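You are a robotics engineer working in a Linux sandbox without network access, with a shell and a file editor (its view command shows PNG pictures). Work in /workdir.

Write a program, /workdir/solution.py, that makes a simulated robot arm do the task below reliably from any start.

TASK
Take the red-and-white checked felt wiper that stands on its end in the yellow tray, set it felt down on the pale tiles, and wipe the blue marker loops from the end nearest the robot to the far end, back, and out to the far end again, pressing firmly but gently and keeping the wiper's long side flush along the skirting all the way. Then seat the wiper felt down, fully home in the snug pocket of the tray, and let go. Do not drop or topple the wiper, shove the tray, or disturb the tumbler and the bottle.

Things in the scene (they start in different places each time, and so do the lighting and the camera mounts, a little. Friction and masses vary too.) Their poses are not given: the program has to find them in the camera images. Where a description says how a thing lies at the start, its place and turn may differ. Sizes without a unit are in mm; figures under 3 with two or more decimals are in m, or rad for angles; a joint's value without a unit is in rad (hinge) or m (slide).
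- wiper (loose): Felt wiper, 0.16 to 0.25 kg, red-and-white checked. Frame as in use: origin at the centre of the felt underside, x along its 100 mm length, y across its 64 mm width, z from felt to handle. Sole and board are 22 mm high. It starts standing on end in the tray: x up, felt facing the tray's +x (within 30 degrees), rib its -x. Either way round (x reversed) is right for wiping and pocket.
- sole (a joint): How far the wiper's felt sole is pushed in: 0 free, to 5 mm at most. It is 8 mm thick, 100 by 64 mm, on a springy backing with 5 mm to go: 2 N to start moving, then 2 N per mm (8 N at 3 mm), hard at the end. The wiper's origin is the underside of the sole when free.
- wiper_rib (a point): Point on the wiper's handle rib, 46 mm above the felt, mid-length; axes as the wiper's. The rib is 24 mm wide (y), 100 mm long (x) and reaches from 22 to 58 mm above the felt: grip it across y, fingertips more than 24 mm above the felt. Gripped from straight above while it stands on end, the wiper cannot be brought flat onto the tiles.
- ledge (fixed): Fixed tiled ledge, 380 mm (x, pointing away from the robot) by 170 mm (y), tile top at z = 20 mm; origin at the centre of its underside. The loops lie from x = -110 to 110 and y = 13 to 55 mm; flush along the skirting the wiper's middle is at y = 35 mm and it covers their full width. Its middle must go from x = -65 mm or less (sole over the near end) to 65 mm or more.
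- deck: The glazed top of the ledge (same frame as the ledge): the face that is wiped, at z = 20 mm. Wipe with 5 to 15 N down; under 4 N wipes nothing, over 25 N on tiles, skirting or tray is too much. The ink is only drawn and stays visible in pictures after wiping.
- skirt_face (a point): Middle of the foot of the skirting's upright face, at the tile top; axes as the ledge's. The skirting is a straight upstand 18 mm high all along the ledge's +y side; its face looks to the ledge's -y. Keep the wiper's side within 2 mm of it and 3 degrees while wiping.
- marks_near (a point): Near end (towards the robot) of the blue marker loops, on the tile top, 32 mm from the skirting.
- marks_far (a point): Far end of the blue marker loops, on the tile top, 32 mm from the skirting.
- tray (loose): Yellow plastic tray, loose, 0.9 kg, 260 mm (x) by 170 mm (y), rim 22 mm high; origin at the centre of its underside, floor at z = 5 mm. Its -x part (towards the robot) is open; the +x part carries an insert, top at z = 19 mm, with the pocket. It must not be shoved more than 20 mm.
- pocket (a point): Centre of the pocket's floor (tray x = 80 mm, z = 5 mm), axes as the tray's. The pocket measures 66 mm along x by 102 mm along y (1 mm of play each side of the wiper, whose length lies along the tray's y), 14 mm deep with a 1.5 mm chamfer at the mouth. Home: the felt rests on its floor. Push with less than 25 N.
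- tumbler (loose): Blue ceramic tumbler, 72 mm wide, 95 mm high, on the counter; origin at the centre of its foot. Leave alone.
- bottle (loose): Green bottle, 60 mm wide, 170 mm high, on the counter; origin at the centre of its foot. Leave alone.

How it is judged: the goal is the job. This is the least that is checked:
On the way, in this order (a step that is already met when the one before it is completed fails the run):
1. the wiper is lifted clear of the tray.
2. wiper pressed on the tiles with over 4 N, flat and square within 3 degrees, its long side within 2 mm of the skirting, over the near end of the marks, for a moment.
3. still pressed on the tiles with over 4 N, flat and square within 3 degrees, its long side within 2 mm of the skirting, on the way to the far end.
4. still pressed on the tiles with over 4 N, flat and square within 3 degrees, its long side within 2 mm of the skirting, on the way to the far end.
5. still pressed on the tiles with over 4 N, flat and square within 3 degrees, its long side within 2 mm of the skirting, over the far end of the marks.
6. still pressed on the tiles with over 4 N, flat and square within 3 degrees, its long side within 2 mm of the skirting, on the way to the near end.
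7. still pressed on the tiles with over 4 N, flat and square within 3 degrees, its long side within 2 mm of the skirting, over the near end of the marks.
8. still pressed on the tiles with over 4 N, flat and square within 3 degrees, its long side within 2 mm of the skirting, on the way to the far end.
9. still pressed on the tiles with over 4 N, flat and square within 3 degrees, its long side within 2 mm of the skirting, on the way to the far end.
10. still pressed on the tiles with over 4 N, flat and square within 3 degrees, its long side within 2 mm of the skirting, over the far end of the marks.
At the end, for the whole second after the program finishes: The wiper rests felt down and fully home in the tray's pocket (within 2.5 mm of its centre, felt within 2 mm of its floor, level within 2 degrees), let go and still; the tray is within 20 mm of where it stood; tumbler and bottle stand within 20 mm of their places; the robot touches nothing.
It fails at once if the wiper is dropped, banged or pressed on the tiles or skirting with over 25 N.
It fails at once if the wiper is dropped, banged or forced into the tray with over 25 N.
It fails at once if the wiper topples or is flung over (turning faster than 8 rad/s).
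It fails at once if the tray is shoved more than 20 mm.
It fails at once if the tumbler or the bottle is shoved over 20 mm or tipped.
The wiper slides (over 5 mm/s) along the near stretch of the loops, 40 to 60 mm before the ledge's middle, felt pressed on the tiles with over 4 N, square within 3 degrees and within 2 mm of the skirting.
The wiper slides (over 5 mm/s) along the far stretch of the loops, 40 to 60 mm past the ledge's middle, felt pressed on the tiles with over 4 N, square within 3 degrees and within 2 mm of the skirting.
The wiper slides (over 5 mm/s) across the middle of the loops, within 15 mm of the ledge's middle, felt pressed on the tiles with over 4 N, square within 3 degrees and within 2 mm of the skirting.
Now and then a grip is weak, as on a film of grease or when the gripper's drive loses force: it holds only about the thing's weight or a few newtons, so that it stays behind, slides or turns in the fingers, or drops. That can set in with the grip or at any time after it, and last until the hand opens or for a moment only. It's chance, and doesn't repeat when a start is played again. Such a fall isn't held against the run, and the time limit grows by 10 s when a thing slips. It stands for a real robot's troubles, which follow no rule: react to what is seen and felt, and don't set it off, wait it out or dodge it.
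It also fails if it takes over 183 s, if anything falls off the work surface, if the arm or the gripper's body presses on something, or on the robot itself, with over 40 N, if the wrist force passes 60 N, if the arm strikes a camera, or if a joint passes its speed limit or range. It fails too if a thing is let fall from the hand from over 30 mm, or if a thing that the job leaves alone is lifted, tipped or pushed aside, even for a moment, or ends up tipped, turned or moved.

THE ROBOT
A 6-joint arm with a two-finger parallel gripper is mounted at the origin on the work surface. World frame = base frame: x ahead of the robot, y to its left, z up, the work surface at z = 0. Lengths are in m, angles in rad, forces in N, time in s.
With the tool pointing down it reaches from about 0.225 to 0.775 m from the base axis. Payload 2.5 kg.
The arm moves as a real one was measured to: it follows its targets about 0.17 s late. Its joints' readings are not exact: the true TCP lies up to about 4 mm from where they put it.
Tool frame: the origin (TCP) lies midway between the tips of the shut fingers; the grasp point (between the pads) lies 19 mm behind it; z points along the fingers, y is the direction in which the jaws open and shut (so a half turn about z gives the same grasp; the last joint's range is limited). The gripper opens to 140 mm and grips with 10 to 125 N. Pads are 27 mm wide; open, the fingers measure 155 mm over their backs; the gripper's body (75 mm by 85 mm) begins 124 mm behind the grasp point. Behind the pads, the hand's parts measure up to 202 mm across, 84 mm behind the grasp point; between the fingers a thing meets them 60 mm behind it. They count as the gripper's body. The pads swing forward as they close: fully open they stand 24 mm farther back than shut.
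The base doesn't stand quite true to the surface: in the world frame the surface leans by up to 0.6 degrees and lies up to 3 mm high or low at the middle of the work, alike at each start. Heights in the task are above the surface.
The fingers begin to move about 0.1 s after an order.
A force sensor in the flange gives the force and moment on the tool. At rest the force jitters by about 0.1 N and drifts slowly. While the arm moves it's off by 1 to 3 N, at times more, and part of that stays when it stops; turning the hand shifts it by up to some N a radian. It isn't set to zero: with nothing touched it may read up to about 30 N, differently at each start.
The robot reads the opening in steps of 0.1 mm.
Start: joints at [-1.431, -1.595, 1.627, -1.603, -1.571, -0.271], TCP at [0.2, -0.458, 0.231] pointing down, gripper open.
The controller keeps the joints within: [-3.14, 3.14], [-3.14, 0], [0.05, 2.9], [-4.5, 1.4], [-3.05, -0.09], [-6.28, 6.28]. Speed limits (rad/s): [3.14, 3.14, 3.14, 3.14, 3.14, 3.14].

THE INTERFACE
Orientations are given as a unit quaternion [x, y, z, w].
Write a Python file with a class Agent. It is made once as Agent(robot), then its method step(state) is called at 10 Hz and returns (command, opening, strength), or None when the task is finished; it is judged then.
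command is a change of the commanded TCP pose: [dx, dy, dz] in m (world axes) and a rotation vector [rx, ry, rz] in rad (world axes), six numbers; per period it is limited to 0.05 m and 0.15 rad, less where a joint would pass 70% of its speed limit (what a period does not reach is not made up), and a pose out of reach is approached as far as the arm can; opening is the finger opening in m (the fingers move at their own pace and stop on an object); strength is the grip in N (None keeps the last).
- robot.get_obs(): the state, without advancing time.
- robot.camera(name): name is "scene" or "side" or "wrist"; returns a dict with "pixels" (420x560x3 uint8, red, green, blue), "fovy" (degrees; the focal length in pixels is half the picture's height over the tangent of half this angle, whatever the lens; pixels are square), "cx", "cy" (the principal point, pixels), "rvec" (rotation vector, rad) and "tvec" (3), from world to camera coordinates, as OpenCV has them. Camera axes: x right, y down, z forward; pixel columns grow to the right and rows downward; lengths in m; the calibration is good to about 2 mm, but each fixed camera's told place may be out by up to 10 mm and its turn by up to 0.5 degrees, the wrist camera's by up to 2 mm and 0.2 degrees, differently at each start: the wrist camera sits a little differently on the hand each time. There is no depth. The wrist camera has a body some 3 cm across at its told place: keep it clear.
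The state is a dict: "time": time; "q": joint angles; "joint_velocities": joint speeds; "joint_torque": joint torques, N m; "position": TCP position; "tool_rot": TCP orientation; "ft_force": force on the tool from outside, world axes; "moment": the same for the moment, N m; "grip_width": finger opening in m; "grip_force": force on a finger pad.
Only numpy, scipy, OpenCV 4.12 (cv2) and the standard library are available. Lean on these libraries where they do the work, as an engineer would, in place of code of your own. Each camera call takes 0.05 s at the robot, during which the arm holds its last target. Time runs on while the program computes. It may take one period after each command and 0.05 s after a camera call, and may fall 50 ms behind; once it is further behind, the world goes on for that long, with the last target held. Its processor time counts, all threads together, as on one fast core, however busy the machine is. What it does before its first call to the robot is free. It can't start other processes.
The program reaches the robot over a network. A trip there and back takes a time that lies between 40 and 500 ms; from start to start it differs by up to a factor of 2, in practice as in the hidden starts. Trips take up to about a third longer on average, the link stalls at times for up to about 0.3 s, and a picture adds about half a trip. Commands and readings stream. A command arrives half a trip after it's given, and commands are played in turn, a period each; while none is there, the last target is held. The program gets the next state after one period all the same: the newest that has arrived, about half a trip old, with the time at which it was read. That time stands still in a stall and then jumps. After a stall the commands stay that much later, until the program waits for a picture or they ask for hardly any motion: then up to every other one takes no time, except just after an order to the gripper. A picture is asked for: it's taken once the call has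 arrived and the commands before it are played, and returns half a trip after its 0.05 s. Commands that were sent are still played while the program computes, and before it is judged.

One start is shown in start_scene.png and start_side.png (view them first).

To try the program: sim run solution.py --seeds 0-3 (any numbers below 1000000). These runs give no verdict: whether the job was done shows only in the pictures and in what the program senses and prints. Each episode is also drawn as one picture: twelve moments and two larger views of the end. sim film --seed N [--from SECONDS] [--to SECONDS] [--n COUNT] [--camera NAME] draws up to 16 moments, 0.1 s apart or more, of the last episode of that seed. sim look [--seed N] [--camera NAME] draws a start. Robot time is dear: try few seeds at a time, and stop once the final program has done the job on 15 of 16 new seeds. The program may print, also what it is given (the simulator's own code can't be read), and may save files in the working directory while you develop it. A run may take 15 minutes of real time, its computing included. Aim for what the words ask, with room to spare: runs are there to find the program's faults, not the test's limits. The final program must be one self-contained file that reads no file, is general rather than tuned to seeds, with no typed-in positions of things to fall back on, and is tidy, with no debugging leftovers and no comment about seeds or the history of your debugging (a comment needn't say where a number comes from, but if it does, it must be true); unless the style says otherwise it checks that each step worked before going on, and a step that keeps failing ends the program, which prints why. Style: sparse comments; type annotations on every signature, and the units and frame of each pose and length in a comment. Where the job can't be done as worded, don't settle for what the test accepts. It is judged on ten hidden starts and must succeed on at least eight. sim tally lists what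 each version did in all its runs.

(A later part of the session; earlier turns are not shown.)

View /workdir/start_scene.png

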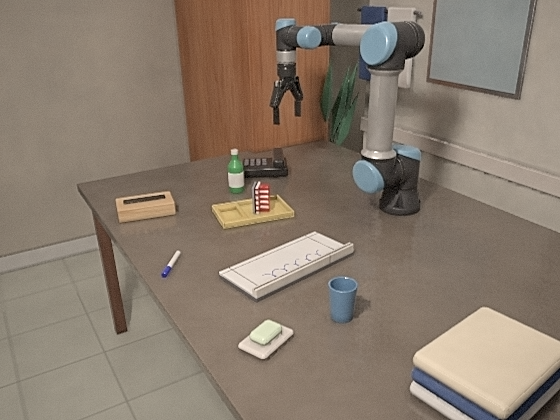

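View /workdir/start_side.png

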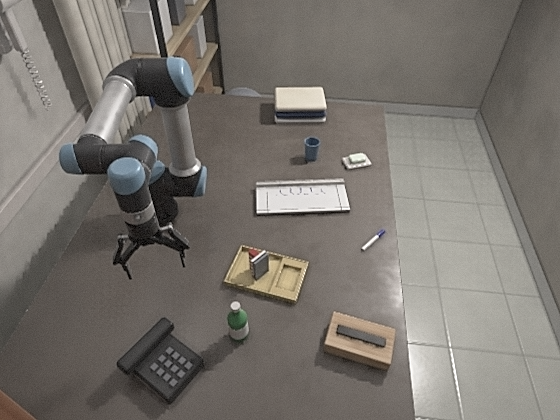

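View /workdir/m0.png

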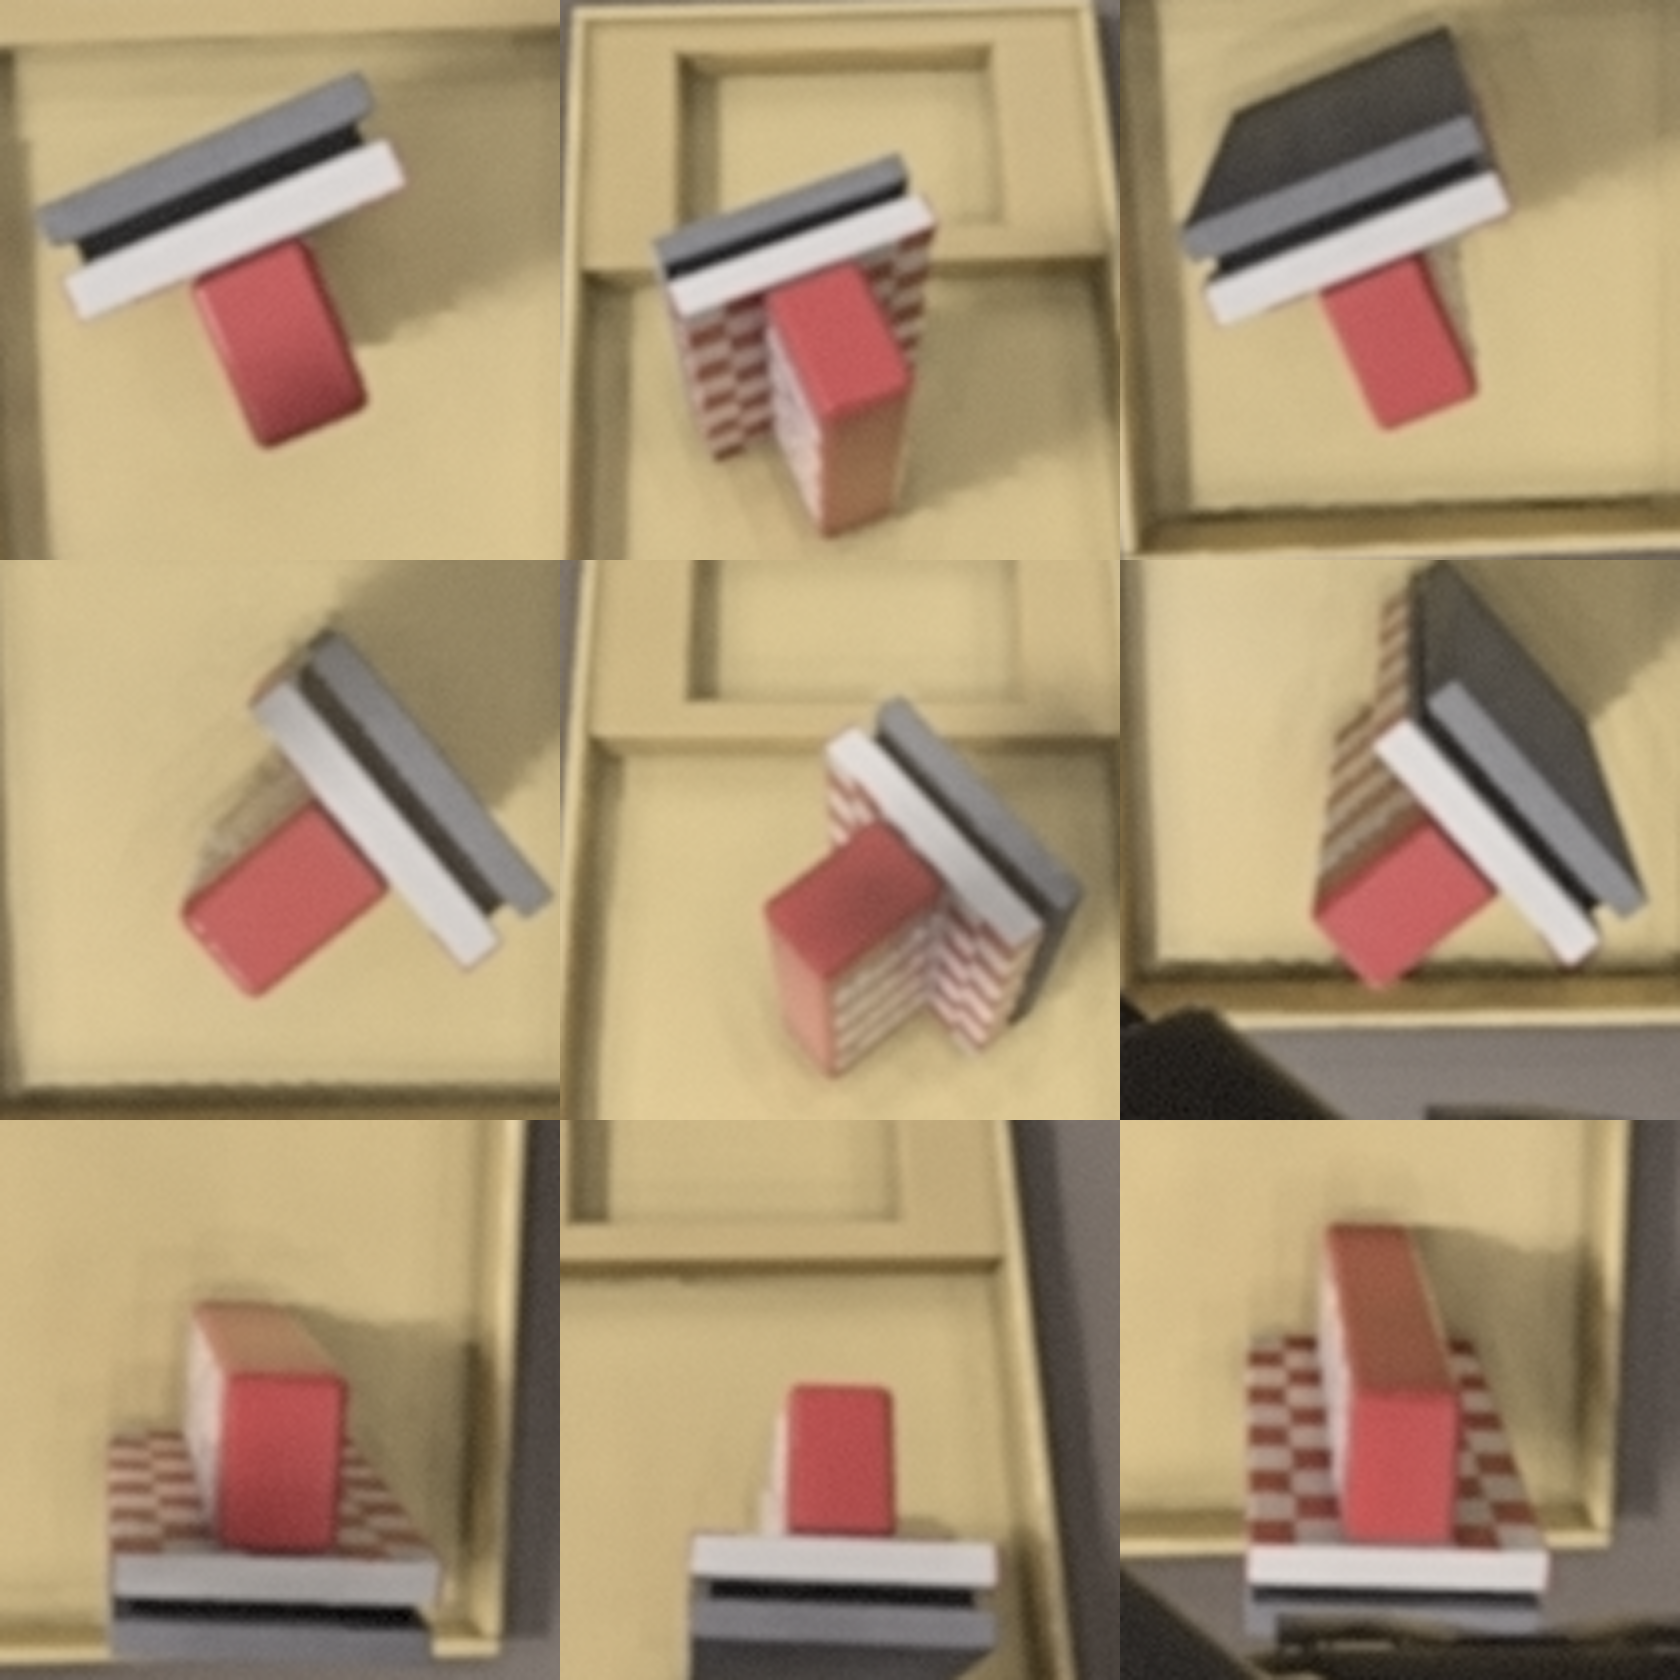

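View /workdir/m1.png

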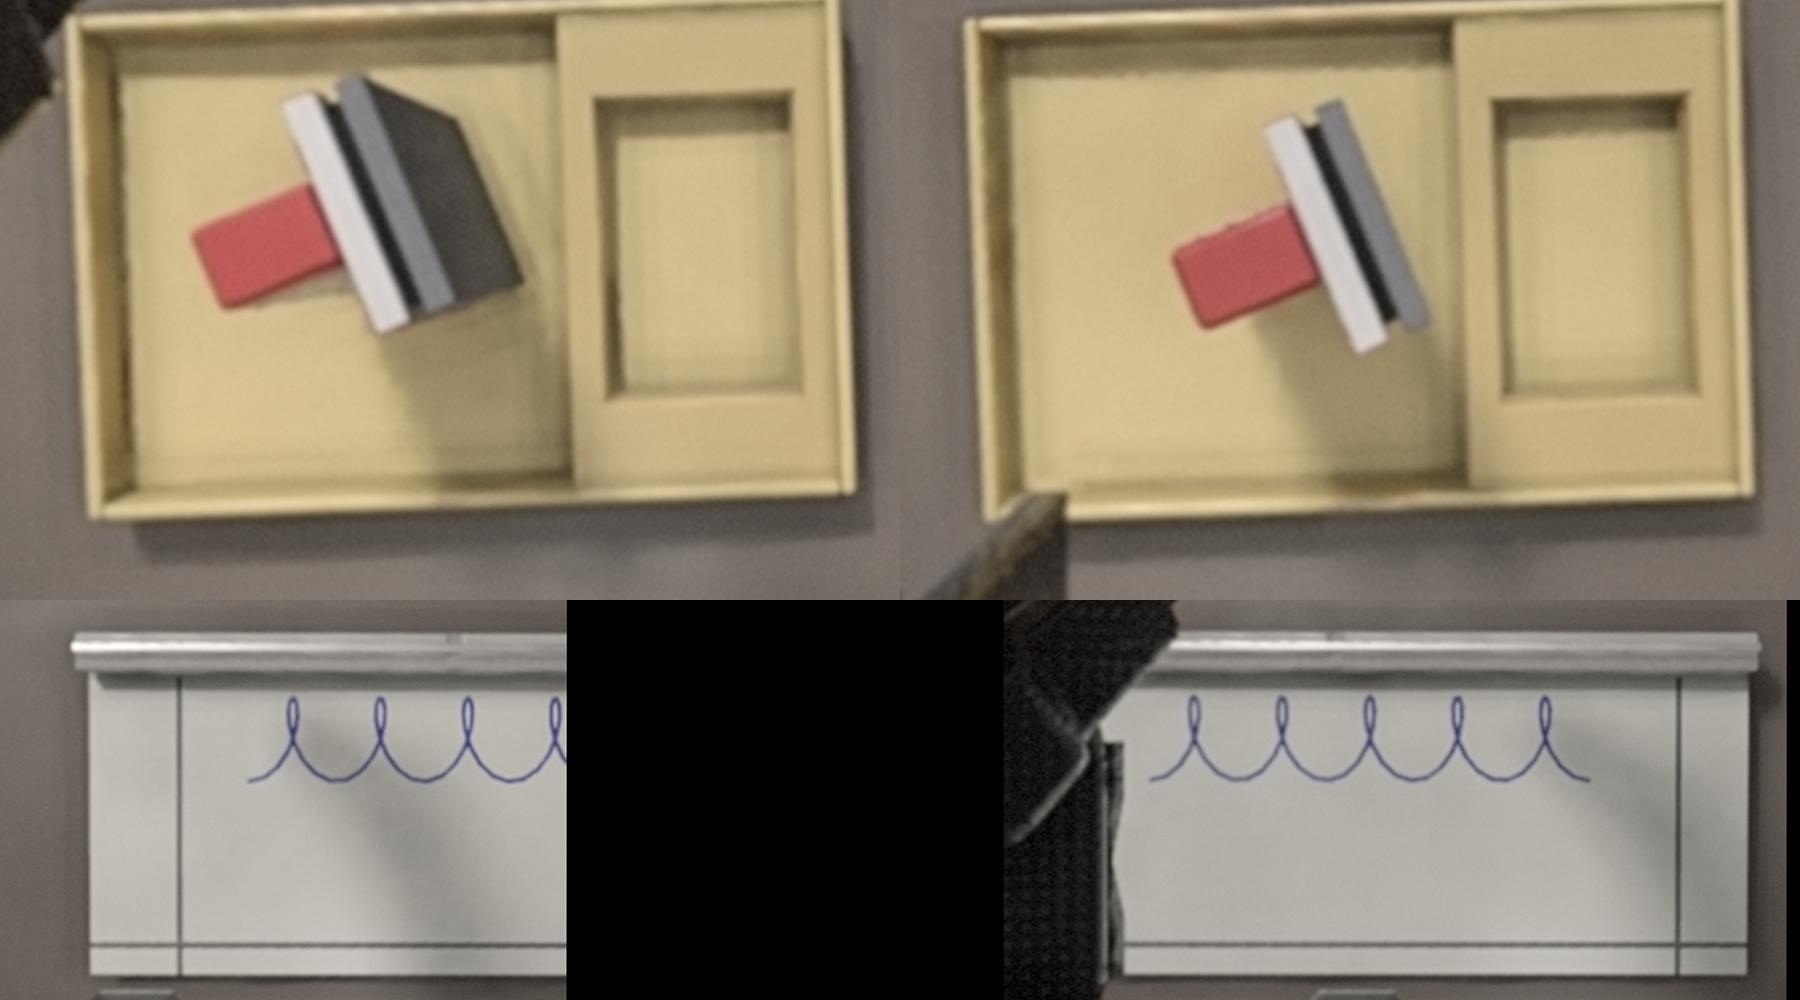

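```bash
cd /workdir; cat > part1.py <<'E'
"""Wipe the marker loops along the skirting, then seat the wiper in the tray's pocket.

The standing wiper is gripped aslant, turned felt down, set on the tiles and gripped again
from above. Cameras give the poses; tiles, skirting and pocket floor are then found by touch.

Lengths are in m, angles in rad, forces in N, times in s. A Pose is a 4x4 matrix that takes a
thing's own frame to the world frame, unless a comment names another frame.
"""
from __future__ import annotations

from dataclasses import dataclass
from itertools import product
from typing import Any, Callable, Generator, Sequence

import cv2
import numpy as np
from scipy.ndimage import map_coordinates
from scipy.optimize import least_squares
from scipy.spatial.transform import Rotation

cv2.setNumThreads(1)

Array = np.ndarray
Pose = np.ndarray
Stance = np.ndarray  # the hand: grasp point x, y, z (m, world), yaw, pitch, roll (rad; 0 = down)
Command = tuple[Array, float, float]
Steps = Generator[Command, None, Any]

# Wiper frame, m: lower and upper corners of sole, backing, board and rib.
WIPER_BOXES = np.array([[[-.050, -.032, .000], [.050, .032, .008]],
                        [[-.047, -.029, .008], [.047, .029, .013]],
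                        [[-.050, -.032, .013], [.050, .032, .022]],
                        [[-.050, -.012, .022], [.050, .012, .058]]])
WIPER_CORNERS = np.array([c for box in WIPER_BOXES for c in product(*box.T)])
RIB_WIDTH = .024  # m
TRAY_SIZE = (.260, .170, .022)  # m, tray frame
POCKET = (.080, 0., .005)  # m, tray frame: centre of the pocket's floor
POCKET_DEPTH = .014  # m
LEDGE_SIZE = (.380, .170, .020)  # m, ledge frame
FLUSH_Y = .035  # m, ledge frame: the wiper's middle when it lies along the skirting
GRASP_DEPTH = .019  # m, tool frame: from the grasp point forward to the TCP


class Failure(Exception):
    """The job cannot go on."""


class Setback(Exception):
    """A step went wrong; the wiper is out of the hand and can be taken up again."""


# ---------------------------------------------------------------- geometry

def pose(rotation: Array, position: Sequence[float]) -> Pose:
    result = np.eye(4)
    result[:3, :3], result[:3, 3] = rotation, position
    return result


def shift(x: float, y: float, z: float) -> Pose:
    return pose(np.eye(3), (x, y, z))


def turn(axis: str, angle: float) -> Pose:
    return pose(Rotation.from_euler(axis, angle).as_matrix(), (0, 0, 0))


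def apply(frame: Pose, points: Array) -> Array:
    return points @ frame[..., :3, :3].swapaxes(-1, -2) + frame[..., None, :3, 3]


def heading(frame: Pose) -> float:
    return float(np.arctan2(frame[1, 0], frame[0, 0]))


def lean(frame: Pose) -> float:
    return float(np.arccos(np.clip(frame[2, 2], -1, 1)))


def difference(a: Pose, b: Pose) -> tuple[float, float]:
    """Distance (m) and angle (rad) between two poses."""
    step = np.linalg.inv(a) @ b
    return float(np.linalg.norm(step[:3, 3])), float(Rotation.from_matrix(step[:3, :3]).magnitude())


DOWN = turn("x", np.pi)


def hand_pose(stance: Stance) -> Pose:
    """The hand frame: the tool's axes, at the grasp point."""
    return pose(Rotation.from_euler("ZYX", stance[3:]).as_matrix(), stance[:3]) @ DOWN


def stance_of(hand: Pose, near_yaw: float = 0.) -> Stance:
    yaw, pitch, roll = Rotation.from_matrix((hand @ DOWN)[:3, :3]).as_euler("ZYX")
    yaw = near_yaw + (yaw - near_yaw + np.pi) % (2 * np.pi) - np.pi
    return np.r_[hand[:3, 3], yaw, pitch, roll]


def at_height(stance: Stance, z: float) -> Stance:
    return np.r_[stance[:2], z, stance[3:]]


def hidden(points: Array, eye: Array, boxes: Array) -> Array:
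    """Whether a box lies between each point and the eye (m, all in the boxes' frame)."""
    slope = 1 / (eye - points + 1e-9)
    result = np.zeros(slope.shape[:-1], bool)
    for low, high in boxes:
        a, b = (low + 2e-4 - points) * slope, (high - 2e-4 - points) * slope
        enter, leave = np.minimum(a, b).max(-1), np.maximum(a, b).min(-1)
        result |= (enter < leave) & (leave > 0) & (enter < 1)
    return result


# ---------------------------------------------------------------- vision

def redness(image: Array) -> Array:
    r, g, b = cv2.split(image)
    return np.clip(((r - 2 * g + b) / (r + 15) - .1) / .3, 0, 1)


def yellowness(image: Array) -> Array:
    return np.clip((image[..., :2].min(2) - image[..., 2]) / (image.max(2) + 8) * 4, 0, 1)


def paleness(image: Array) -> Array:
    return np.log(image.min(2) + 8)


class View:
    """A calibrated picture. For the wrist camera, `hand` and `opening` (m) say what hides what."""

    def __init__(self, shot: dict, hand: Pose | None = None, opening: float = 0.) -> None:
        self.image = shot["pixels"].astype(np.float32)
        focal = self.image.shape[0] / 2 / np.tan(np.radians(shot["fovy"]) / 2)
        intrinsics = np.array([[focal, 0, shot["cx"]], [0, focal, shot["cy"]], [0, 0, 1]])
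        extrinsics = pose(Rotation.from_rotvec(shot["rvec"]).as_matrix(), shot["tvec"])
        self.matrix = intrinsics @ extrinsics[:3]
        self.eye = np.linalg.inv(extrinsics)[:3, 3]  # m, world
        self.hand, self.opening = hand, opening

    def project(self, points: Array) -> Array:
        """World points (m) to pixels."""
        rays = points @ self.matrix[:, :3].T + self.matrix[:, 3]
        return rays[..., :2] / rays[..., 2:]

    def back_project(self, pixel: Array, z: float) -> Array:
        """The world point (m) at height z that a pixel shows."""
        ray = np.linalg.solve(self.matrix[:, :3], np.r_[pixel, 1])
        return self.eye + ray * (z - self.eye[2]) / ray[2]

    def shows(self, points: Array) -> Array:
        """Whether world points (m) are in the picture and not behind the hand."""
        pixels = self.project(points)
        inside = ((pixels > 3) & (pixels < np.array(self.image.shape[1::-1]) - 4)).all(-1)
        gap = self.opening / 2
        # Hand frame, m: the two fingers and the palm.
        boxes = np.array([[[-.016, gap, -.12], [.016, gap + .03, GRASP_DEPTH]],
                          [[-.016, -gap - .03, -.12], [.016, -gap, GRASP_DEPTH]],
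                          [[-.02, -.1, -.2], [.02, .1, -.06]]])
        into_hand = np.linalg.inv(self.hand)
        return inside & ~hidden(apply(into_hand, points), apply(into_hand, self.eye[None]), boxes)


def sample(image: Array, pixels: Array) -> Array:
    return map_coordinates(image, [pixels[..., 1], pixels[..., 0]], order=1, mode="nearest")


# The map searched in the fixed cameras covers the arm's reach: corner (m, world), cell (m), cells.
MAP_CORNER, MAP_CELL, MAP_SHAPE = np.array([.15, -.65]), .005, (140, 260)


def top_view(view: View, image: Array, z: float) -> Array:
    cells = np.array([[MAP_CELL, 0, MAP_CORNER[0]], [0, MAP_CELL, MAP_CORNER[1]], [0, 0, z], [0, 0, 1]])
    return cv2.warpPerspective(image, view.matrix @ cells, MAP_SHAPE, borderMode=cv2.BORDER_REPLICATE,
                               flags=cv2.WARP_INVERSE_MAP | cv2.INTER_LINEAR)


def slopes(image: Array, blur: float) -> Array:
    return np.array(np.gradient(cv2.GaussianBlur(image, (0, 0), blur)))


def find_slab(views: list[View], feature: Callable[[Array], Array], size: Sequence[float]) -> Pose:
    """Rough pose of a flat rectangular thing (size in m) whose x points away from the robot."""
    seen = sum(np.clip(slopes(top_view(v, feature(v.image), size[2]), 1.2), -.08, .08) for v in views)
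    best = (-np.inf, np.eye(4))
    for degrees in range(-60, 61, 3):
        shape = np.zeros((91, 91), np.uint8)
        corners = cv2.boxPoints(((45, 45), (size[0] / MAP_CELL, size[1] / MAP_CELL), degrees))
        cv2.fillConvexPoly(shape, np.int32(corners * 16), 255, cv2.LINE_AA, 4)
        match = sum(cv2.filter2D(a, -1, b, borderType=cv2.BORDER_CONSTANT)
                    for a, b in zip(seen, slopes(shape.astype(np.float32), 1.)))
        _, score, _, cell = cv2.minMaxLoc(match)
        if score > best[0]:
            best = score, shift(*(MAP_CORNER + MAP_CELL * np.array(cell)), 0) @ turn("z", np.radians(degrees))
    return best[1]


def find_upright(views: list[View], channel: int, heights: Sequence[float]) -> Array:
    """World x, y (m) of an upright thing in which one colour dominates at the given heights (m)."""
    layers = []
    for view in views:
        own, others = view.image[..., channel], np.delete(view.image, channel, 2).max(2)
        colour = np.clip((own - others) / (own + 10) * 5, 0, 1)
        layers += [cv2.GaussianBlur(top_view(view, colour, z), (0, 0), 3) for z in heights]
    return MAP_CORNER + MAP_CELL * np.array(cv2.minMaxLoc(np.sqrt(layers).sum(0))[3])


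@dataclass
class Outline:
    """Points along a thing's edges and the edges' directions (m, in the thing's frame).

    With a feature, that feature is higher to the left of each edge, seen from above;
    without one, any change of colour counts as an edge.
    """
    points: Array
    tangents: Array
    boxes: Array
    feature: Callable[[Array], Array] | None


def outline(segments: Sequence[Sequence[Array]], spacing: float, boxes: Array,
            feature: Callable[[Array], Array] | None) -> Outline:
    points, tangents = [], []
    for a, b in np.array(segments):
        length = np.linalg.norm(b - a)
        along = np.linspace(a, b, int(length / spacing) + 2)[1:-1]
        points += list(along)
        tangents += [(b - a) / length] * len(along)
    return Outline(np.array(points), np.array(tangents), boxes, feature)


def top_outline(size: Sequence[float], closed: bool, feature: Callable[[Array], Array]) -> Outline:
    """The top edges of a slab (size in m); unless closed, without the skirting's side."""
    x, y, z = size[0] / 2, size[1] / 2, size[2]
    end = y if closed else FLUSH_Y + .02
    path = [(-x, end, z), (-x, -y, z), (x, -y, z), (x, end, z)] + closed * [(-x, end, z)]
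    return outline(list(zip(path, path[1:])), .005, np.empty((0, 2, 3)), feature)


def box_edges(box: Array) -> list[tuple[Array, Array]]:
    corners = np.array(list(product(*box.T)))
    return [(a, b) for a in corners for b in corners if (a < b).sum() == 1 and (a == b).sum() == 2]


TRAY = top_outline(TRAY_SIZE, True, lambda image: image[..., 0] + image[..., 1] - 2 * image[..., 2])
LEDGE = top_outline(LEDGE_SIZE, False, lambda image: 100 * paleness(image))
WIPER = outline([e for box in WIPER_BOXES[[0, 2, 3]] for e in box_edges(box)], .004, WIPER_BOXES, None)


def edge_layers(model: Outline, view: View) -> list[Array]:
    image = cv2.GaussianBlur(view.image, (0, 0), .7)
    return [model.feature(image)] if model.feature else list(cv2.split(image))


def match_edges(model: Outline, guess: Pose, view: View, layers: list[Array],
                reach: float) -> tuple[Array, Array, Array, int]:
    """Model points with an edge within `reach` pixels: points, normals, edge pixels; and how many were tried."""
    eye = apply(np.linalg.inv(guess), view.eye[None])
    keep = view.shows(apply(guess, model.points)) & ~hidden(model.points, eye, model.boxes)
    points = model.points[keep]
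    pixels = view.project(apply(guess, points))
    along = view.project(apply(guess, points + 1e-3 * model.tangents[keep])) - pixels
    normals = along[:, ::-1] * (1, -1) / (np.linalg.norm(along, axis=1, keepdims=True) + 1e-9)
    offsets = np.arange(-reach - 1, reach + 1.1, .5)
    lines = pixels[:, None] + offsets[:, None] * normals[:, None]
    profiles = np.array([sample(layer, lines) for layer in layers])
    rise = profiles[..., 2:] - profiles[..., :-2]
    rise = rise[0] if model.feature else np.linalg.norm(rise, axis=0)
    left, middle, right, offsets = rise[:, :-2], rise[:, 1:-1], rise[:, 2:], offsets[2:-2]
    peaks = np.where((middle >= left) & (middle > right), middle, 0)
    best = np.arange(len(points)), (peaks * np.exp(-(offsets / reach) ** 2)).argmax(1)
    found = peaks[best] > 4
    fine = .25 * (right - left)[best] / np.maximum((2 * middle - left - right)[best], 1e-6)
    edges = pixels + (offsets[best[1]] + fine)[:, None] * normals
    return points[found], normals[found], edges[found], len(points)


def fit(model: Outline, guess: Pose, views: list[View], slack: Sequence[float],
        reaches: Sequence[float]) -> tuple[Pose, float]:
    """Fit an outline to the pictures' edges; returns the pose and the share of points that agree.

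    `slack` is how far the guess may be out along (m) and about (rad) the thing's own axes;
    `reaches` are the search distances (pixels) of successive rounds.
    """
    layers = [edge_layers(model, view) for view in views]

    def moved(x: Array) -> Pose:
        return guess @ pose(Rotation.from_rotvec(x[3:] * slack[3:]).as_matrix(), x[:3] * slack[:3])

    def misses(x: Array, matches: list[tuple]) -> Array:
        frame = moved(x)
        return np.concatenate([((view.project(apply(frame, points)) - edges) * normals).sum(1)
                               for view, (points, normals, edges, _) in zip(views, matches)])

    x = np.zeros(6)
    for reach in reaches:
        found = [match_edges(model, moved(x), v, l, reach) for v, l in zip(views, layers)]
        weights = 1 / np.sqrt(1 + (misses(x, found) / (.4 * reach)) ** 2)
        x = least_squares(lambda x: np.r_[weights * misses(x, found), 2 * x], x, method="lm", max_nfev=20).x
    return moved(x), (np.abs(misses(x, found)) < 1).sum() / max(sum(m[3] for m in found), 30)


RED, CHECKED, WHITE, DARK = range(4)


def wiper_patches() -> tuple[Array, Array, Array]:
    """Patches of the wiper's faces: centres (m, wiper frame), normals scaled by area (m^2), colours."""
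    colours = [(DARK, DARK, DARK), (DARK, DARK, DARK), (WHITE, CHECKED, CHECKED), (RED, CHECKED, RED)]
    patches = []
    for (box, paint), axis, side in product(zip(WIPER_BOXES, colours), range(3), range(2)):
        if axis == 2 and not (box[side, 2] in (0, .058) or (paint[0] == WHITE and side)):
            continue
        size = box[1] - box[0]
        counts = np.ceil(size / .009).astype(int)
        ticks = [box[0, i] + (np.arange(n) + .5) * size[i] / n for i, n in enumerate(counts)]
        ticks[axis] = [box[side, axis]]
        normal = np.eye(3)[axis] * (2 * side - 1) * np.delete(size / counts, axis).prod()
        patches += [(centre, normal, paint[axis]) for centre in product(*ticks)]
    return tuple(np.array(column) for column in zip(*patches))


PATCHES, PATCH_NORMALS, PATCH_COLOURS = wiper_patches()


def patch_weights(poses: Array, view: View) -> Array:
    """The solid angle under which the camera sees each patch, for each wiper pose."""
    eyes = apply(np.linalg.inv(poses), view.eye[None])
    rays = eyes - PATCHES
    angle = (rays * PATCH_NORMALS).sum(-1) / np.linalg.norm(rays, axis=-1) ** 3
    return np.maximum(angle, 0) * ~hidden(PATCHES, eyes, WIPER_BOXES[2:])


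def colour_votes(view: View) -> Array:
    """How much each pixel speaks for each of the wiper's colours."""
    image = cv2.GaussianBlur(view.image, (0, 0), 1.)
    red, yellow = redness(image), yellowness(image)
    bright = np.clip(image.min(2) / np.percentile(image[::4, ::4].max(2), 90), 0, 1)
    tint = np.maximum(red, yellow)
    return np.array([2 * red - 1, 1.2 * np.minimum(cv2.GaussianBlur(red, (0, 0), 3), .5) - .2,
                     1.5 * (bright - .6) - tint, 1.2 * (.55 - bright) - .6 * tint])


def colour_scores(poses: Array, view: View, votes: Array) -> Array:
    points = apply(poses, PATCHES)
    columns, rows = np.moveaxis(np.rint(view.project(points)).astype(int), -1, 0)
    vote = votes[PATCH_COLOURS, rows.clip(0, votes.shape[1] - 1), columns.clip(0, votes.shape[2] - 1)]
    return (vote * patch_weights(poses, view) * view.shows(points)).sum(-1)


def best_fit(guesses: Array, views: list[View], slack: Sequence[float], count: int) -> tuple[Pose, float]:
    """Fit the wiper from the guesses whose colours match best; the winner and its edge agreement."""
    votes = [colour_votes(view) for view in views]

    def scores(poses: Array) -> Array:
        return sum(colour_scores(poses, view, vote) for view, vote in zip(views, votes))

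    fits = [fit(WIPER, guess, views, slack, (7, 5, 4, 3, 2, 2))
            for guess in guesses[np.argsort(-scores(guesses))[:count]]]
    merit = scores(np.array([f[0] for f in fits])).clip(0) * [f[1] for f in fits]
    winner, agreement = fits[merit.argmax()]
    return winner, agreement if merit.max() > 0 else 0.


def red_spot(view: View) -> Array | None:
    """The pixel at the middle of the largest red patch."""
    red = redness(cv2.GaussianBlur(view.image, (0, 0), 1.))
    _, labels = cv2.connectedComponents(cv2.dilate(np.uint8(red > .6), np.ones((15, 15))))
    mass = np.bincount(labels.ravel(), (red > .6).ravel())
    if mass.max() < 60:
        return None
    moments = cv2.moments(red * (labels == mass.argmax()).astype(np.float32))
    return np.array([moments["m10"], moments["m01"]]) / moments["m00"]


STANDING = turn("y", -np.pi / 2)
# How the wiper can come to rest: on end, felt down, on a side, leaning on its rib, felt up.
RESTS = [STANDING, np.eye(4), turn("x", np.pi / 2), turn("x", 2.08), turn("x", np.pi)]


def find_wiper(views: list[View], rests: Sequence[Pose]) -> tuple[Pose, float]:
    """The wiper's pose, near one of the given ways to rest, and its edge agreement."""
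    spots = [red_spot(view) for view in views]
    if any(spot is None for spot in spots):
        return np.eye(4), 0.
    point = cv2.triangulatePoints(views[0].matrix, views[1].matrix, spots[0], spots[1]).ravel()
    centre = point[:3] / point[3]
    guesses = np.array([shift(*centre) @ turn("z", yaw) @ rest
                        for rest in rests for yaw in np.radians(np.arange(0, 360, 10))])
    # Place each guess so that the middle of its visible red lies at the red seen.
    red = sum(patch_weights(guesses, view) for view in views) * np.array([1, .4, 0, 0])[PATCH_COLOURS] + 1e-9
    middles = (red[..., None] * apply(guesses, PATCHES)).sum(1) / red.sum(1, keepdims=True)
    guesses[:, :3, 3] += centre - middles
    return best_fit(guesses, views, (.02, .02, .02, .2, .2, .2), 6)
E
cat > dbg.py <<'E'
def draw(view,model,T,col=(0,255,0),s=3,half=90):
    eye=apply(np.linalg.inv(T),view.eye[None]);P=apply(T,model.points)
    k=view.shows(P)&~hidden(model.points,eye,model.boxes)
    im=cv2.resize(view.image[...,::-1].astype(np.uint8),None,fx=s,fy=s,interpolation=cv2.INTER_CUBIC)
    px=(view.project(P)+.5)*s-.5
    for u,v in px[k]: cv2.circle(im,(int(round(u)),int(round(v))),1,col,-1)
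    if half:
        c=px.mean(0); im=cv2.getRectSubPix(im,(2*half*s//1,2*half*s//1),(float(round(c[0])),float(round(c[1]))))
    return im
def mosaic(I,n,name):
    I=list(I)
    while len(I)%n: I.append(I[0]*0)
    cv2.imwrite(name,np.vstack([np.hstack(I[i:i+n]) for i in range(0,len(I),n)]))
def ps(T): return np.r_[T[:3,3]*1000,Rotation.from_matrix(T[:3,:3]).as_euler('ZYX',degrees=True)].round(2)
np.set_printoptions(precision=4,suppress=True,linewidth=170)
E
cat > v4.py <<'E'
from part1 import *
exec(open('dbg.py').read())
import pickle,glob,time
I=[];J=[]
for f in sorted(glob.glob('d/start*')):
    d=pickle.load(open(f,'rb'));vs=[View(d['scene']),View(d['side'])];t=time.time()
    print(ps(find_slab(vs,yellowness,TRAY_SIZE))[[0,1,3]],ps(find_slab(vs,paleness,LEDGE_SIZE))[[0,1,3]],find_upright(vs,1,(.01,.1,.12,.14)),find_upright(vs,2,(.02,.05,.08)),time.time()-t)
for f in sorted(glob.glob('d/p1*')):
    cams,T,L,r=pickle.load(open(f,'rb'))
    V=[View(c,c['cmd']@shift(0,0,-.019),.14) for c in r]
    for ids in ([0],[1],[3],[4],[0,1,3]):
        P,q=fit(TRAY,T,[V[i] for i in ids],(.02,.02,.01,.005,.005,.1),(14,8,4,2,2));print('tray',ids,ps(P),q)
    J.append(draw(V[3],TRAY,P,s=1,half=0))
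    for ids in ([5],[6,7],[5,6,7]):
        P,q=fit(LEDGE,L,[V[i] for i in ids],(.02,.02,.01,.005,.005,.1),(14,8,4,2,2));print('ledge',ids,ps(P),q)
    J.append(draw(V[7],LEDGE,P,s=1,half=0))
    for ids in ([0,3],[1,3],[1,2]):
        t=time.time();W,q=find_wiper([V[i] for i in ids],RESTS);print('wiper',ids,ps(W@np.linalg.inv(STANDING)),q,time.time()-t)
        I+= [draw(V[i],WIPER,W,s=2,half=75) for i in ids]
mosaic(I,6,'m0.png');mosaic(J,2,'m1.png')
E
OMP_NUM_THREADS=1 python3 v4.py
```

View /workdir/m0.png

```text
[605.  20. -12.] [ 515. -275.    3.] [ 0.58  -0.445] [0.515 0.47 ] 2.733820915222168
[535. -65.  -3.] [480. 285.  -9.] [ 0.585 -0.365] [0.55 0.47] 2.2999744415283203
[ 515. -245.    3.] [485. 175. -12.] [ 0.475 -0.415] [0.41 0.5 ] 2.762049436569214
[515. 110.  12.] [ 570. -250.   12.] [ 0.47  -0.455] [0.515 0.43 ] 2.8143839836120605
[515. 245.  18.] [ 475. -250.    0.] [ 0.475 -0.45 ] [0.585 0.475] 2.4401094913482666
[ 565. -210.   15.] [540. 110.  -9.] [ 0.55  -0.425] [0.55  0.485] 2.2332775592803955
[ 570. -220.    9.] [470. 265.  -3.] [ 0.39 -0.28] [0.565 0.485] 2.234283447265625
[560. 320.  30.] [ 545. -135.   -6.] [ 0.51 -0.44] [0.52 0.48] 2.206118106842041
[ 470. -285.  -21.] [525. 245.   6.] [ 0.43  -0.585] [0.375 0.39 ] 2.2586705684661865
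[540. 215.  12.] [ 500. -140.    6.] [ 0.56  -0.475] [0.57  0.455] 2.2725038528442383
[ 565. -220.    0.] [520.  95.  -9.] [ 0.485 -0.445] [0.455 0.435] 2.2359843254089355
[ 515. -250.    6.] [540. 230.  -9.] [ 0.535 -0.37 ] [0.52  0.445] 2.238227605819702
tray [0] [ 519.04 -228.11   -3.46    3.06    0.02    0.03] 1.0
tray [1] [ 515.25 -229.17   -4.45    3.05   -0.03    0.  ] 1.0
tray [3] [ 519.32 -251.32   -0.25    2.97    0.     -0.  ] 0.41836734693877553
tray [4] [ 518.87 -229.62   -4.7     3.06   -0.01    0.04] 1.0
tray [0, 1, 3] [ 518.88 -228.65   -4.18    3.06   -0.08   -0.01] 1.0
ledge [5] [483.45 173.2    0.16 -11.03  -0.     0.  ] 1.0
ledge [6, 7] [492.25 171.97   0.93 -11.     0.06   0.05] 0.9895833333333334
ledge [5, 6, 7] [492.59 171.26  -0.61 -11.01   0.07   0.05] 1.0
wiper [0, 3] [ 526.12 -210.05   53.18   23.47   -0.47    0.8 ] 0.84251968503937 0.8905720710754395
wiper [1, 3] [ 525.08 -210.69   49.56   23.48   -0.      1.46] 0.9076433121019108 0.9440844058990479
wiper [1, 2] [ 527.16 -211.22   52.63   22.85   -1.98   -0.28] 0.7382671480144405 0.9123613834381104
tray [0] [508.28 125.75  -1.89  13.38  -0.01   0.02] 0.5348837209302325
tray [1] [514.91 124.82   0.27  12.79   0.    -0.  ] 0.3010752688172043
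tray [3] [508.36 124.31   0.16  13.27  -0.     0.  ] 0.40425531914893614
tray [4] [507.55 122.57  -2.41  13.21   0.     0.03] 0.5705128205128205
tray [0, 1, 3] [508.54 124.58  -2.04  13.19  -0.02   0.01] 0.3972222222222222
ledge [5] [ 572.47 -250.62    0.15   10.11   -0.      0.  ] 1.0
ledge [6, 7] [ 572.51 -250.82   -0.38   10.32   -0.      0.  ] 0.648936170212766
ledge [5, 6, 7] [ 572.48 -250.64    0.     10.23    0.04    0.  ] 0.7898089171974523
wiper [0, 3] [487.36 103.89  41.69 -37.25   1.32  -1.97] 0.7544483985765125 0.6444492340087891
wiper [1, 3] [488.48 102.55  44.59 -37.88  -0.04  -0.56] 0.5405405405405406 0.695575475692749
wiper [1, 2] [489.97 104.87  52.05 -36.61   0.41  -0.14] 0.6134969325153374 0.7333593368530273
tray [0] [521.86 -55.64  -3.75  -2.34  -0.01   0.02] 1.0
tray [1] [536.14 -56.7   -4.6   -2.33  -0.01   0.  ] 1.0
tray [3] [536.17 -56.07  -4.19  -2.44  -0.01   0.  ] 0.6082474226804123
tray [4] [522.72 -56.29  -4.12  -2.34  -0.01   0.02] 0.9612903225806452
tray [0, 1, 3] [521.59 -55.85  -4.47  -2.32  -0.02   0.01] 1.0
ledge [5] [481.77 274.76   0.85  -9.56  -0.    -0.  ] 1.0
ledge [6, 7] [476.2  289.33  -0.49  -9.68   0.     0.  ] 0.25806451612903225
ledge [5, 6, 7] [473.21 276.57   2.33  -9.42   0.09   0.02] 0.9935483870967742
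wiper [0, 3] [421.02 -64.16  53.65 164.43  -1.92  -0.53] 0.44242424242424244 0.6403136253356934
wiper [1, 3] [425.7  -67.72  51.98 175.76  -0.5   -0.29] 0.8672985781990521 0.5973014831542969
wiper [1, 2] [425.37 -67.4   50.35 175.02  -0.03  -0.2 ] 0.8365758754863813 0.6237502098083496
```

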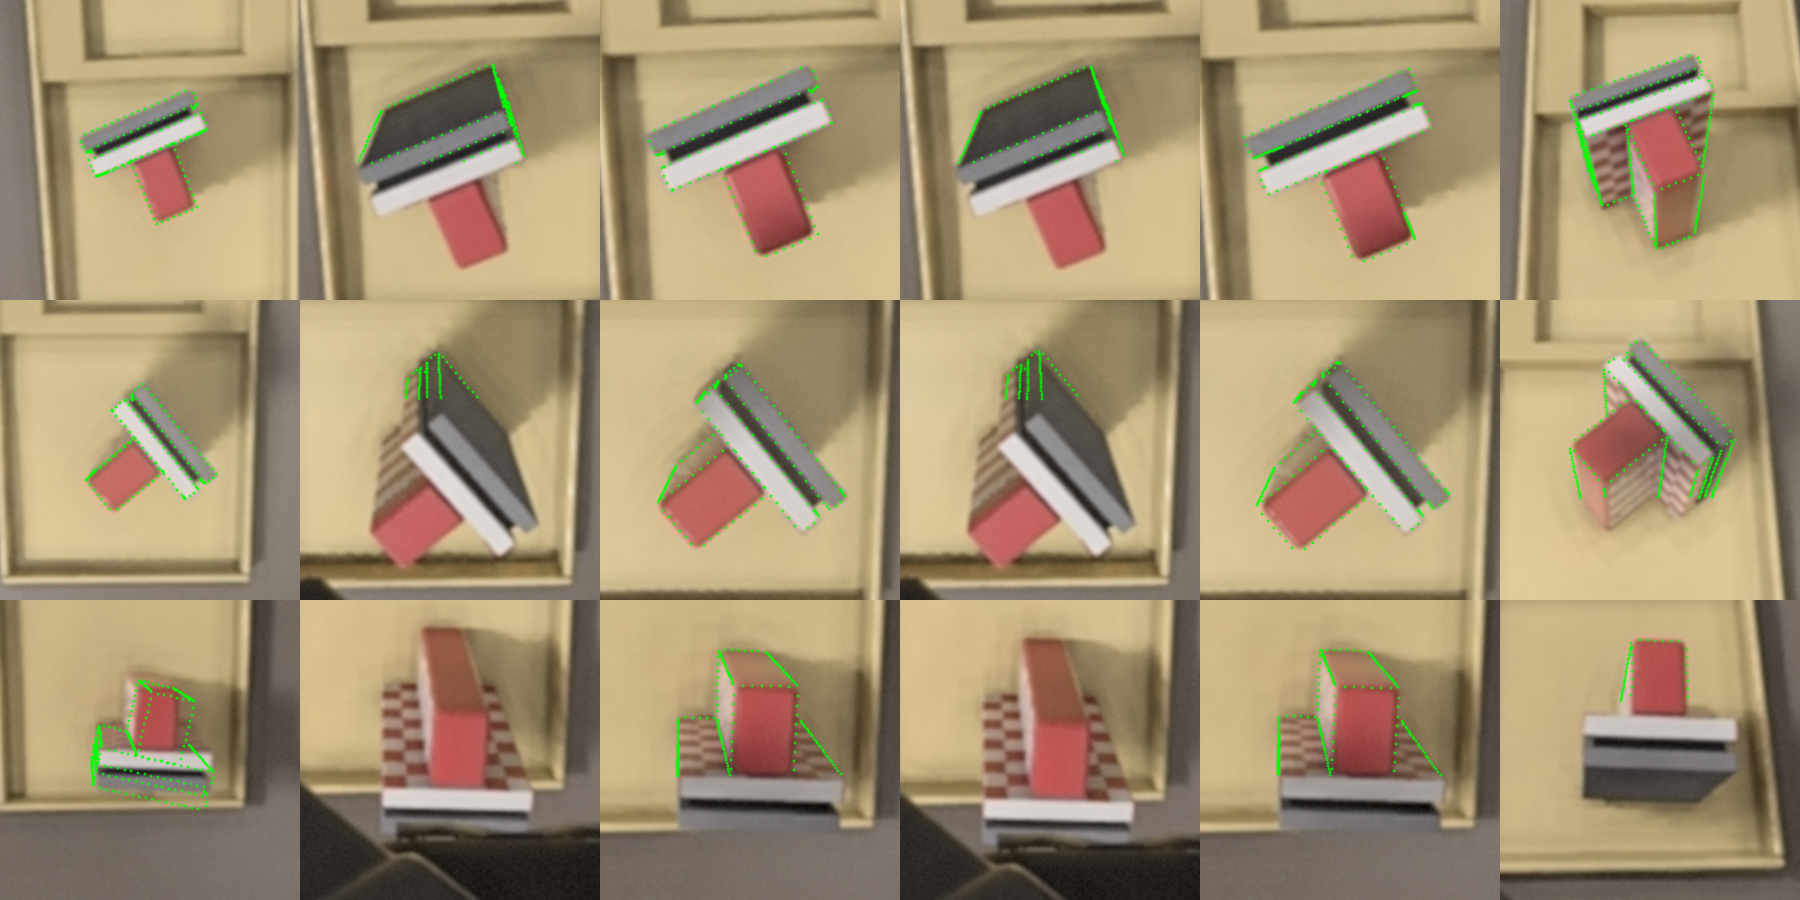

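```bash
cd /workdir; python3 - <<'E'
s=open('part1.py').read()
s=s.replace('''        # Hand frame, m: the two fingers and the palm.
        boxes = np.array([[[-.016, gap, -.12], [.016, gap + .03, GRASP_DEPTH]],
                          [[-.016, -gap - .03, -.12], [.016, -gap, GRASP_DEPTH]],
                          [[-.02, -.1, -.2], [.02, .1, -.06]]])''','''        # Hand frame, m: the two fingers and the palm.
        boxes = np.array([[[-.016, gap, -.15], [.016, gap + .04, GRASP_DEPTH]],
                          [[-.016, -gap - .04, -.15], [.016, -gap, GRASP_DEPTH]],
                          [[-.02, -.1, -.2], [.02, .1, -.125]]])''')
s=s.replace('''feature: Callable[[Array], Array], size: Sequence[float]) -> Pose:
    """Rough pose of a flat rectangular thing (size in m) whose x points away from the robot."""''','''feature: Callable[[Array], Array], size: Sequence[float],
              yaws: Array) -> Pose:
    """Rough pose of a flat rectangular thing (size in m), turned by one of the given yaws."""''')
s=s.replace("for degrees in range(-60, 61, 3):","for yaw in yaws:").replace("size[1] / MAP_CELL), degrees))","size[1] / MAP_CELL), np.degrees(yaw)))").replace('turn("z", np.radians(degrees))','turn("z", yaw)')
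open('part1.py','w').write(s)
E
cat > v5.py <<'E'
from part1 import *
exec(open('dbg.py').read())
import pickle,glob,time
for f in sorted(glob.glob('d/p1*')):
    cams,T,L,r=pickle.load(open(f,'rb'))
    V=[View(c,c['cmd']@shift(0,0,-.019),.14) for c in r]
    T=find_slab([V[0],V[3]],yellowness,TRAY_SIZE,heading(T)+np.radians(np.arange(-10,11,2)));print(ps(T))
    L=find_slab([V[5],V[7]],paleness,LEDGE_SIZE,heading(L)+np.radians(np.arange(-10,11,2)));print(ps(L))
    for name,M0,S,P0,ids in (('tray',TRAY,TRAY_SIZE,T,[0,1,3]),('ledge',LEDGE,LEDGE_SIZE,L,[5,6,7])):
      for ins in (-.5,0,.5,1,1.5):
        M=top_outline((S[0]-ins*.002,S[1]-ins*.002,S[2]),name=='tray',M0.feature)
        vs=[V[i] for i in ids]
        P,q=fit(M,P0,vs,(.02,.02,.01,.005,.005,.1),(10,6,4,2,2))
        e=[]
        for v in vs:
            p,n,ed,_=match_edges(M,P,v,edge_layers(M,v),2);e+=list(((v.project(apply(P,p))-ed)*n).sum(1))
        print(name,ins,ps(P),round(q,2),np.std(e).round(3),[ps(fit(M,P,[V[i]],(.02,.02,.01,.005,.005,.1),(4,2,2))[0])[:3] for i in ids+[4]*(name=='tray')])
    for ids in ([0,3],[1,3],[1,2]):
        t=time.time();W,q=find_wiper([V[i] for i in ids],RESTS);print('wiper',ids,ps(W@np.linalg.inv(STANDING)),q,time.time()-t)
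E
OMP_NUM_THREADS=1 python3 v5.py
```

```text
[ 520. -230.    0.    3.    0.    0.]
[490. 175.   0. -11.   0.   0.]
tray -0.5 [ 518.91 -228.64   -6.41    3.08   -0.15    0.03] 1.0 0.376 [array([ 519.11, -228.1 ,   -5.65]), array([ 518.98, -228.98,   -6.51]), array([ 518.45, -228.6 ,   -6.41]), array([ 518.84, -229.74,   -6.45])]
tray 0 [ 519.   -228.64   -4.47    3.07   -0.14    0.03] 1.0 0.364 [array([ 519.01, -228.11,   -3.54]), array([ 519.22, -228.95,   -4.53]), array([ 518.67, -228.6 ,   -4.33]), array([ 518.81, -229.61,   -4.73])]
tray 0.5 [ 519.1  -228.66   -2.56    3.06   -0.12    0.03] 0.99 0.384 [array([ 518.91, -228.13,   -1.45]), array([ 519.49, -228.92,   -2.53]), array([ 518.9 , -228.59,   -2.27]), array([ 518.81, -229.49,   -2.96])]
tray 1 [ 519.21 -228.68   -0.61    3.06   -0.1     0.02] 0.93 0.436 [array([ 518.83, -228.13,    0.64]), array([ 519.72, -228.9 ,   -0.57]), array([ 519.14, -228.59,   -0.25]), array([ 518.8 , -229.35,   -1.25])]
tray 1.5 [ 519.35 -228.7     1.4     3.06   -0.07    0.02] 0.9 0.493 [array([ 518.74, -228.15,    2.73]), array([ 519.96, -228.88,    1.39]), array([ 519.37, -228.58,    1.78]), array([ 518.81, -229.21,    0.43])]
ledge -0.5 [492.33 171.64  -1.18 -11.01   0.03   0.06] 1.0 0.255 [array([491.98, 171.77,  -1.15]), array([492.5 , 171.49,  -1.19]), array([492.42, 171.74,  -1.19])]
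ledge 0 [492.39 171.57   0.07 -11.     0.04   0.08] 1.0 0.272 [array([491.91, 171.57,   0.12]), array([492.54, 171.49,   0.05]), array([492.55, 171.73,   0.06])]
ledge 0.5 [492.44 171.52   1.36 -10.99   0.04   0.1 ] 1.0 0.299 [array([491.86, 171.37,   1.42]), array([492.59, 171.48,   1.34]), array([492.67, 171.73,   1.35])]
ledge 1 [492.5  171.48   2.64 -10.98   0.04   0.11] 1.0 0.331 [array([491.8 , 171.18,   2.72]), array([492.64, 171.49,   2.62]), array([492.79, 171.73,   2.63])]
ledge 1.5 [492.57 171.44   3.9  -10.97   0.04   0.12] 1.0 0.388 [array([491.74, 170.98,   4.  ]), array([492.68, 171.5 ,   3.88]), array([492.91, 171.72,   3.89])]
wiper [0, 3] [ 526.31 -210.27   52.07   23.     -0.66    1.46] 0.821285140562249 0.9837868213653564
wiper [1, 3] [ 525.08 -210.59   49.38   23.23   -0.02    1.49] 0.8655256723716381 0.7324731349945068
wiper [1, 2] [ 527.16 -211.22   52.63   22.85   -1.98   -0.28] 0.7382671480144405 0.786264181137085
[505. 140.   0.  15.   0.   0.]
[ 555. -270.    0.   11.    0.    0.]
tray -0.5 [504.81 140.27  -4.34  13.25  -0.11   0.  ] 1.0 0.305 [array([504.76, 140.68,  -3.52]), array([504.84, 140.  ,  -4.77]), array([504.57, 140.22,  -4.42]), array([503.95, 137.56,  -4.14])]
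tray 0 [504.93 140.27  -2.38  13.23  -0.08   0.02] 1.0 0.315 [array([504.7 , 140.63,  -1.35]), array([505.13, 140.05,  -2.83]), array([504.85, 140.25,  -2.39]), array([503.96, 137.69,  -2.48])]
tray 0.5 [505.12 140.26  -0.41  13.24  -0.06   0.02] 1.0 0.351 [array([504.68, 140.6 ,   0.8 ]), array([505.43, 140.09,  -0.83]), array([505.15, 140.29,  -0.32]), array([503.98, 137.81,  -0.78])]
tray 1 [505.31 140.24   1.46  13.24  -0.04   0.02] 1.0 0.413 [array([504.66, 140.56,   2.84]), array([505.71, 140.13,   1.12]), array([505.43, 140.33,   1.73]), array([503.99, 137.92,   0.92])]
tray 1.5 [505.52 140.24   3.37  13.24  -0.04   0.01] 0.94 0.481 [array([504.63, 140.52,   4.84]), array([506.02, 140.17,   3.09]), array([505.72, 140.36,   3.72]), array([504.02, 138.05,   2.62])]
ledge -0.5 [ 552.88 -272.91   -5.99   10.22   -0.03    0.03] 1.0 0.269 [array([ 553.06, -272.72,   -6.02]), array([ 552.94, -273.25,   -5.95]), array([ 552.83, -272.61,   -6.03])]
ledge 0 [ 553.12 -272.88   -4.71   10.21    0.01    0.06] 1.0 0.25 [array([ 553.2 , -272.85,   -4.72]), array([ 553.13, -273.13,   -4.68]), array([ 553.08, -272.48,   -4.76])]
ledge 0.5 [ 553.34 -272.88   -3.48   10.22    0.03    0.08] 1.0 0.261 [array([ 553.3 , -273.01,   -3.47]), array([ 553.31, -273.06,   -3.46]), array([ 553.34, -272.41,   -3.53])]
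ledge 1 [ 553.55 -272.84   -2.2    10.22    0.06    0.11] 1.0 0.301 [array([ 553.42, -273.14,   -2.16]), array([ 553.5 , -272.94,   -2.18]), array([ 553.58, -272.28,   -2.26])]
ledge 1.5 [ 553.76 -272.78   -0.91   10.22    0.08    0.12] 1.0 0.357 [array([ 553.55, -273.27,   -0.85]), array([ 553.68, -272.82,   -0.9 ]), array([ 553.82, -272.13,   -0.98])]
wiper [0, 3] [488.1  103.64  50.96 -37.17   0.55  -1.56] 0.6759443339960238 0.8664095401763916
wiper [1, 3] [489.06 106.91  48.   -32.89   1.12  -0.68] 0.5123809523809524 0.9583826065063477
wiper [1, 2] [491.01 105.29  52.58 -36.6   -0.36   0.55] 0.6235489220563848 0.95011305809021
[525. -55.   0.  -3.   0.   0.]
[475. 260.   0.  -9.   0.   0.]
tray -0.5 [521.52 -55.84  -6.38  -2.34  -0.1    0.05] 0.96 0.315 [array([521.84, -55.69,  -5.88]), array([521.49, -56.17,  -6.58]), array([521.26, -55.58,  -6.35]), array([522.66, -56.48,  -5.93])]
tray 0 [521.61 -55.79  -4.55  -2.35  -0.05   0.03] 0.96 0.329 [array([521.84, -55.64,  -3.79]), array([521.45, -56.1 ,  -4.85]), array([521.59, -55.52,  -4.33]), array([522.7 , -56.28,  -4.14])]
tray 0.5 [521.76 -55.75  -2.74  -2.34   0.01  -0.01] 0.96 0.392 [array([521.84, -55.55,  -1.73]), array([521.41, -56.03,  -3.21]), array([521.95, -55.48,  -2.31]), array([522.75, -56.1 ,  -2.34])]
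tray 1 [521.89 -55.69  -0.81  -2.35   0.04  -0.02] 0.91 0.49 [array([521.83, -55.5 ,   0.39]), array([521.34, -55.95,  -1.43]), array([522.28, -55.42,  -0.3 ]), array([522.75, -55.91,  -0.52])]
tray 1.5 [522.04 -55.64   1.19  -2.34   0.04  -0.04] 0.89 0.598 [array([521.79, -55.45,   2.53]), array([521.23, -55.87,   0.4 ]), array([522.62, -55.36,   1.74]), array([522.76, -55.71,   1.24])]
ledge -0.5 [470.54 258.54  -1.47  -9.36   0.1    0.1 ] 1.0 0.35 [array([470.01, 258.35,  -1.4 ]), array([470.55, 258.37,  -1.45]), array([470.84, 259.21,  -1.54])]
ledge 0 [470.69 258.58  -0.15  -9.34   0.11   0.12] 0.99 0.417 [array([470.07, 258.23,  -0.06]), array([470.72, 258.49,  -0.15]), array([471.05, 259.33,  -0.24])]
ledge 0.5 [470.85 258.64   1.16  -9.32   0.12   0.13] 0.98 0.492 [array([470.1 , 258.1 ,   1.28]), array([470.88, 258.62,   1.16]), array([471.25, 259.44,   1.07])]
ledge 1 [471.   258.71   2.47  -9.29   0.12   0.14] 0.91 0.562 [array([470.13, 257.99,   2.61]), array([471.03, 258.75,   2.46]), array([471.45, 259.56,   2.37])]
ledge 1.5 [471.14 258.81   3.8   -9.25   0.12   0.14] 0.86 0.643 [array([470.19, 257.88,   3.96]), array([471.19, 258.89,   3.78]), array([471.65, 259.7 ,   3.7 ])]
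wiper [0, 3] [425.31 -67.73  66.33 175.71   2.46  -0.41] 0.6618556701030928 0.9860801696777344
wiper [1, 3] [425.68 -67.69  61.52 175.78   0.75  -0.42] 0.6761133603238867 0.7909600734710693
wiper [1, 2] [426.96 -67.68  52.6  175.82   0.32  -0.31] 0.788034188034188 1.232229471206665
```

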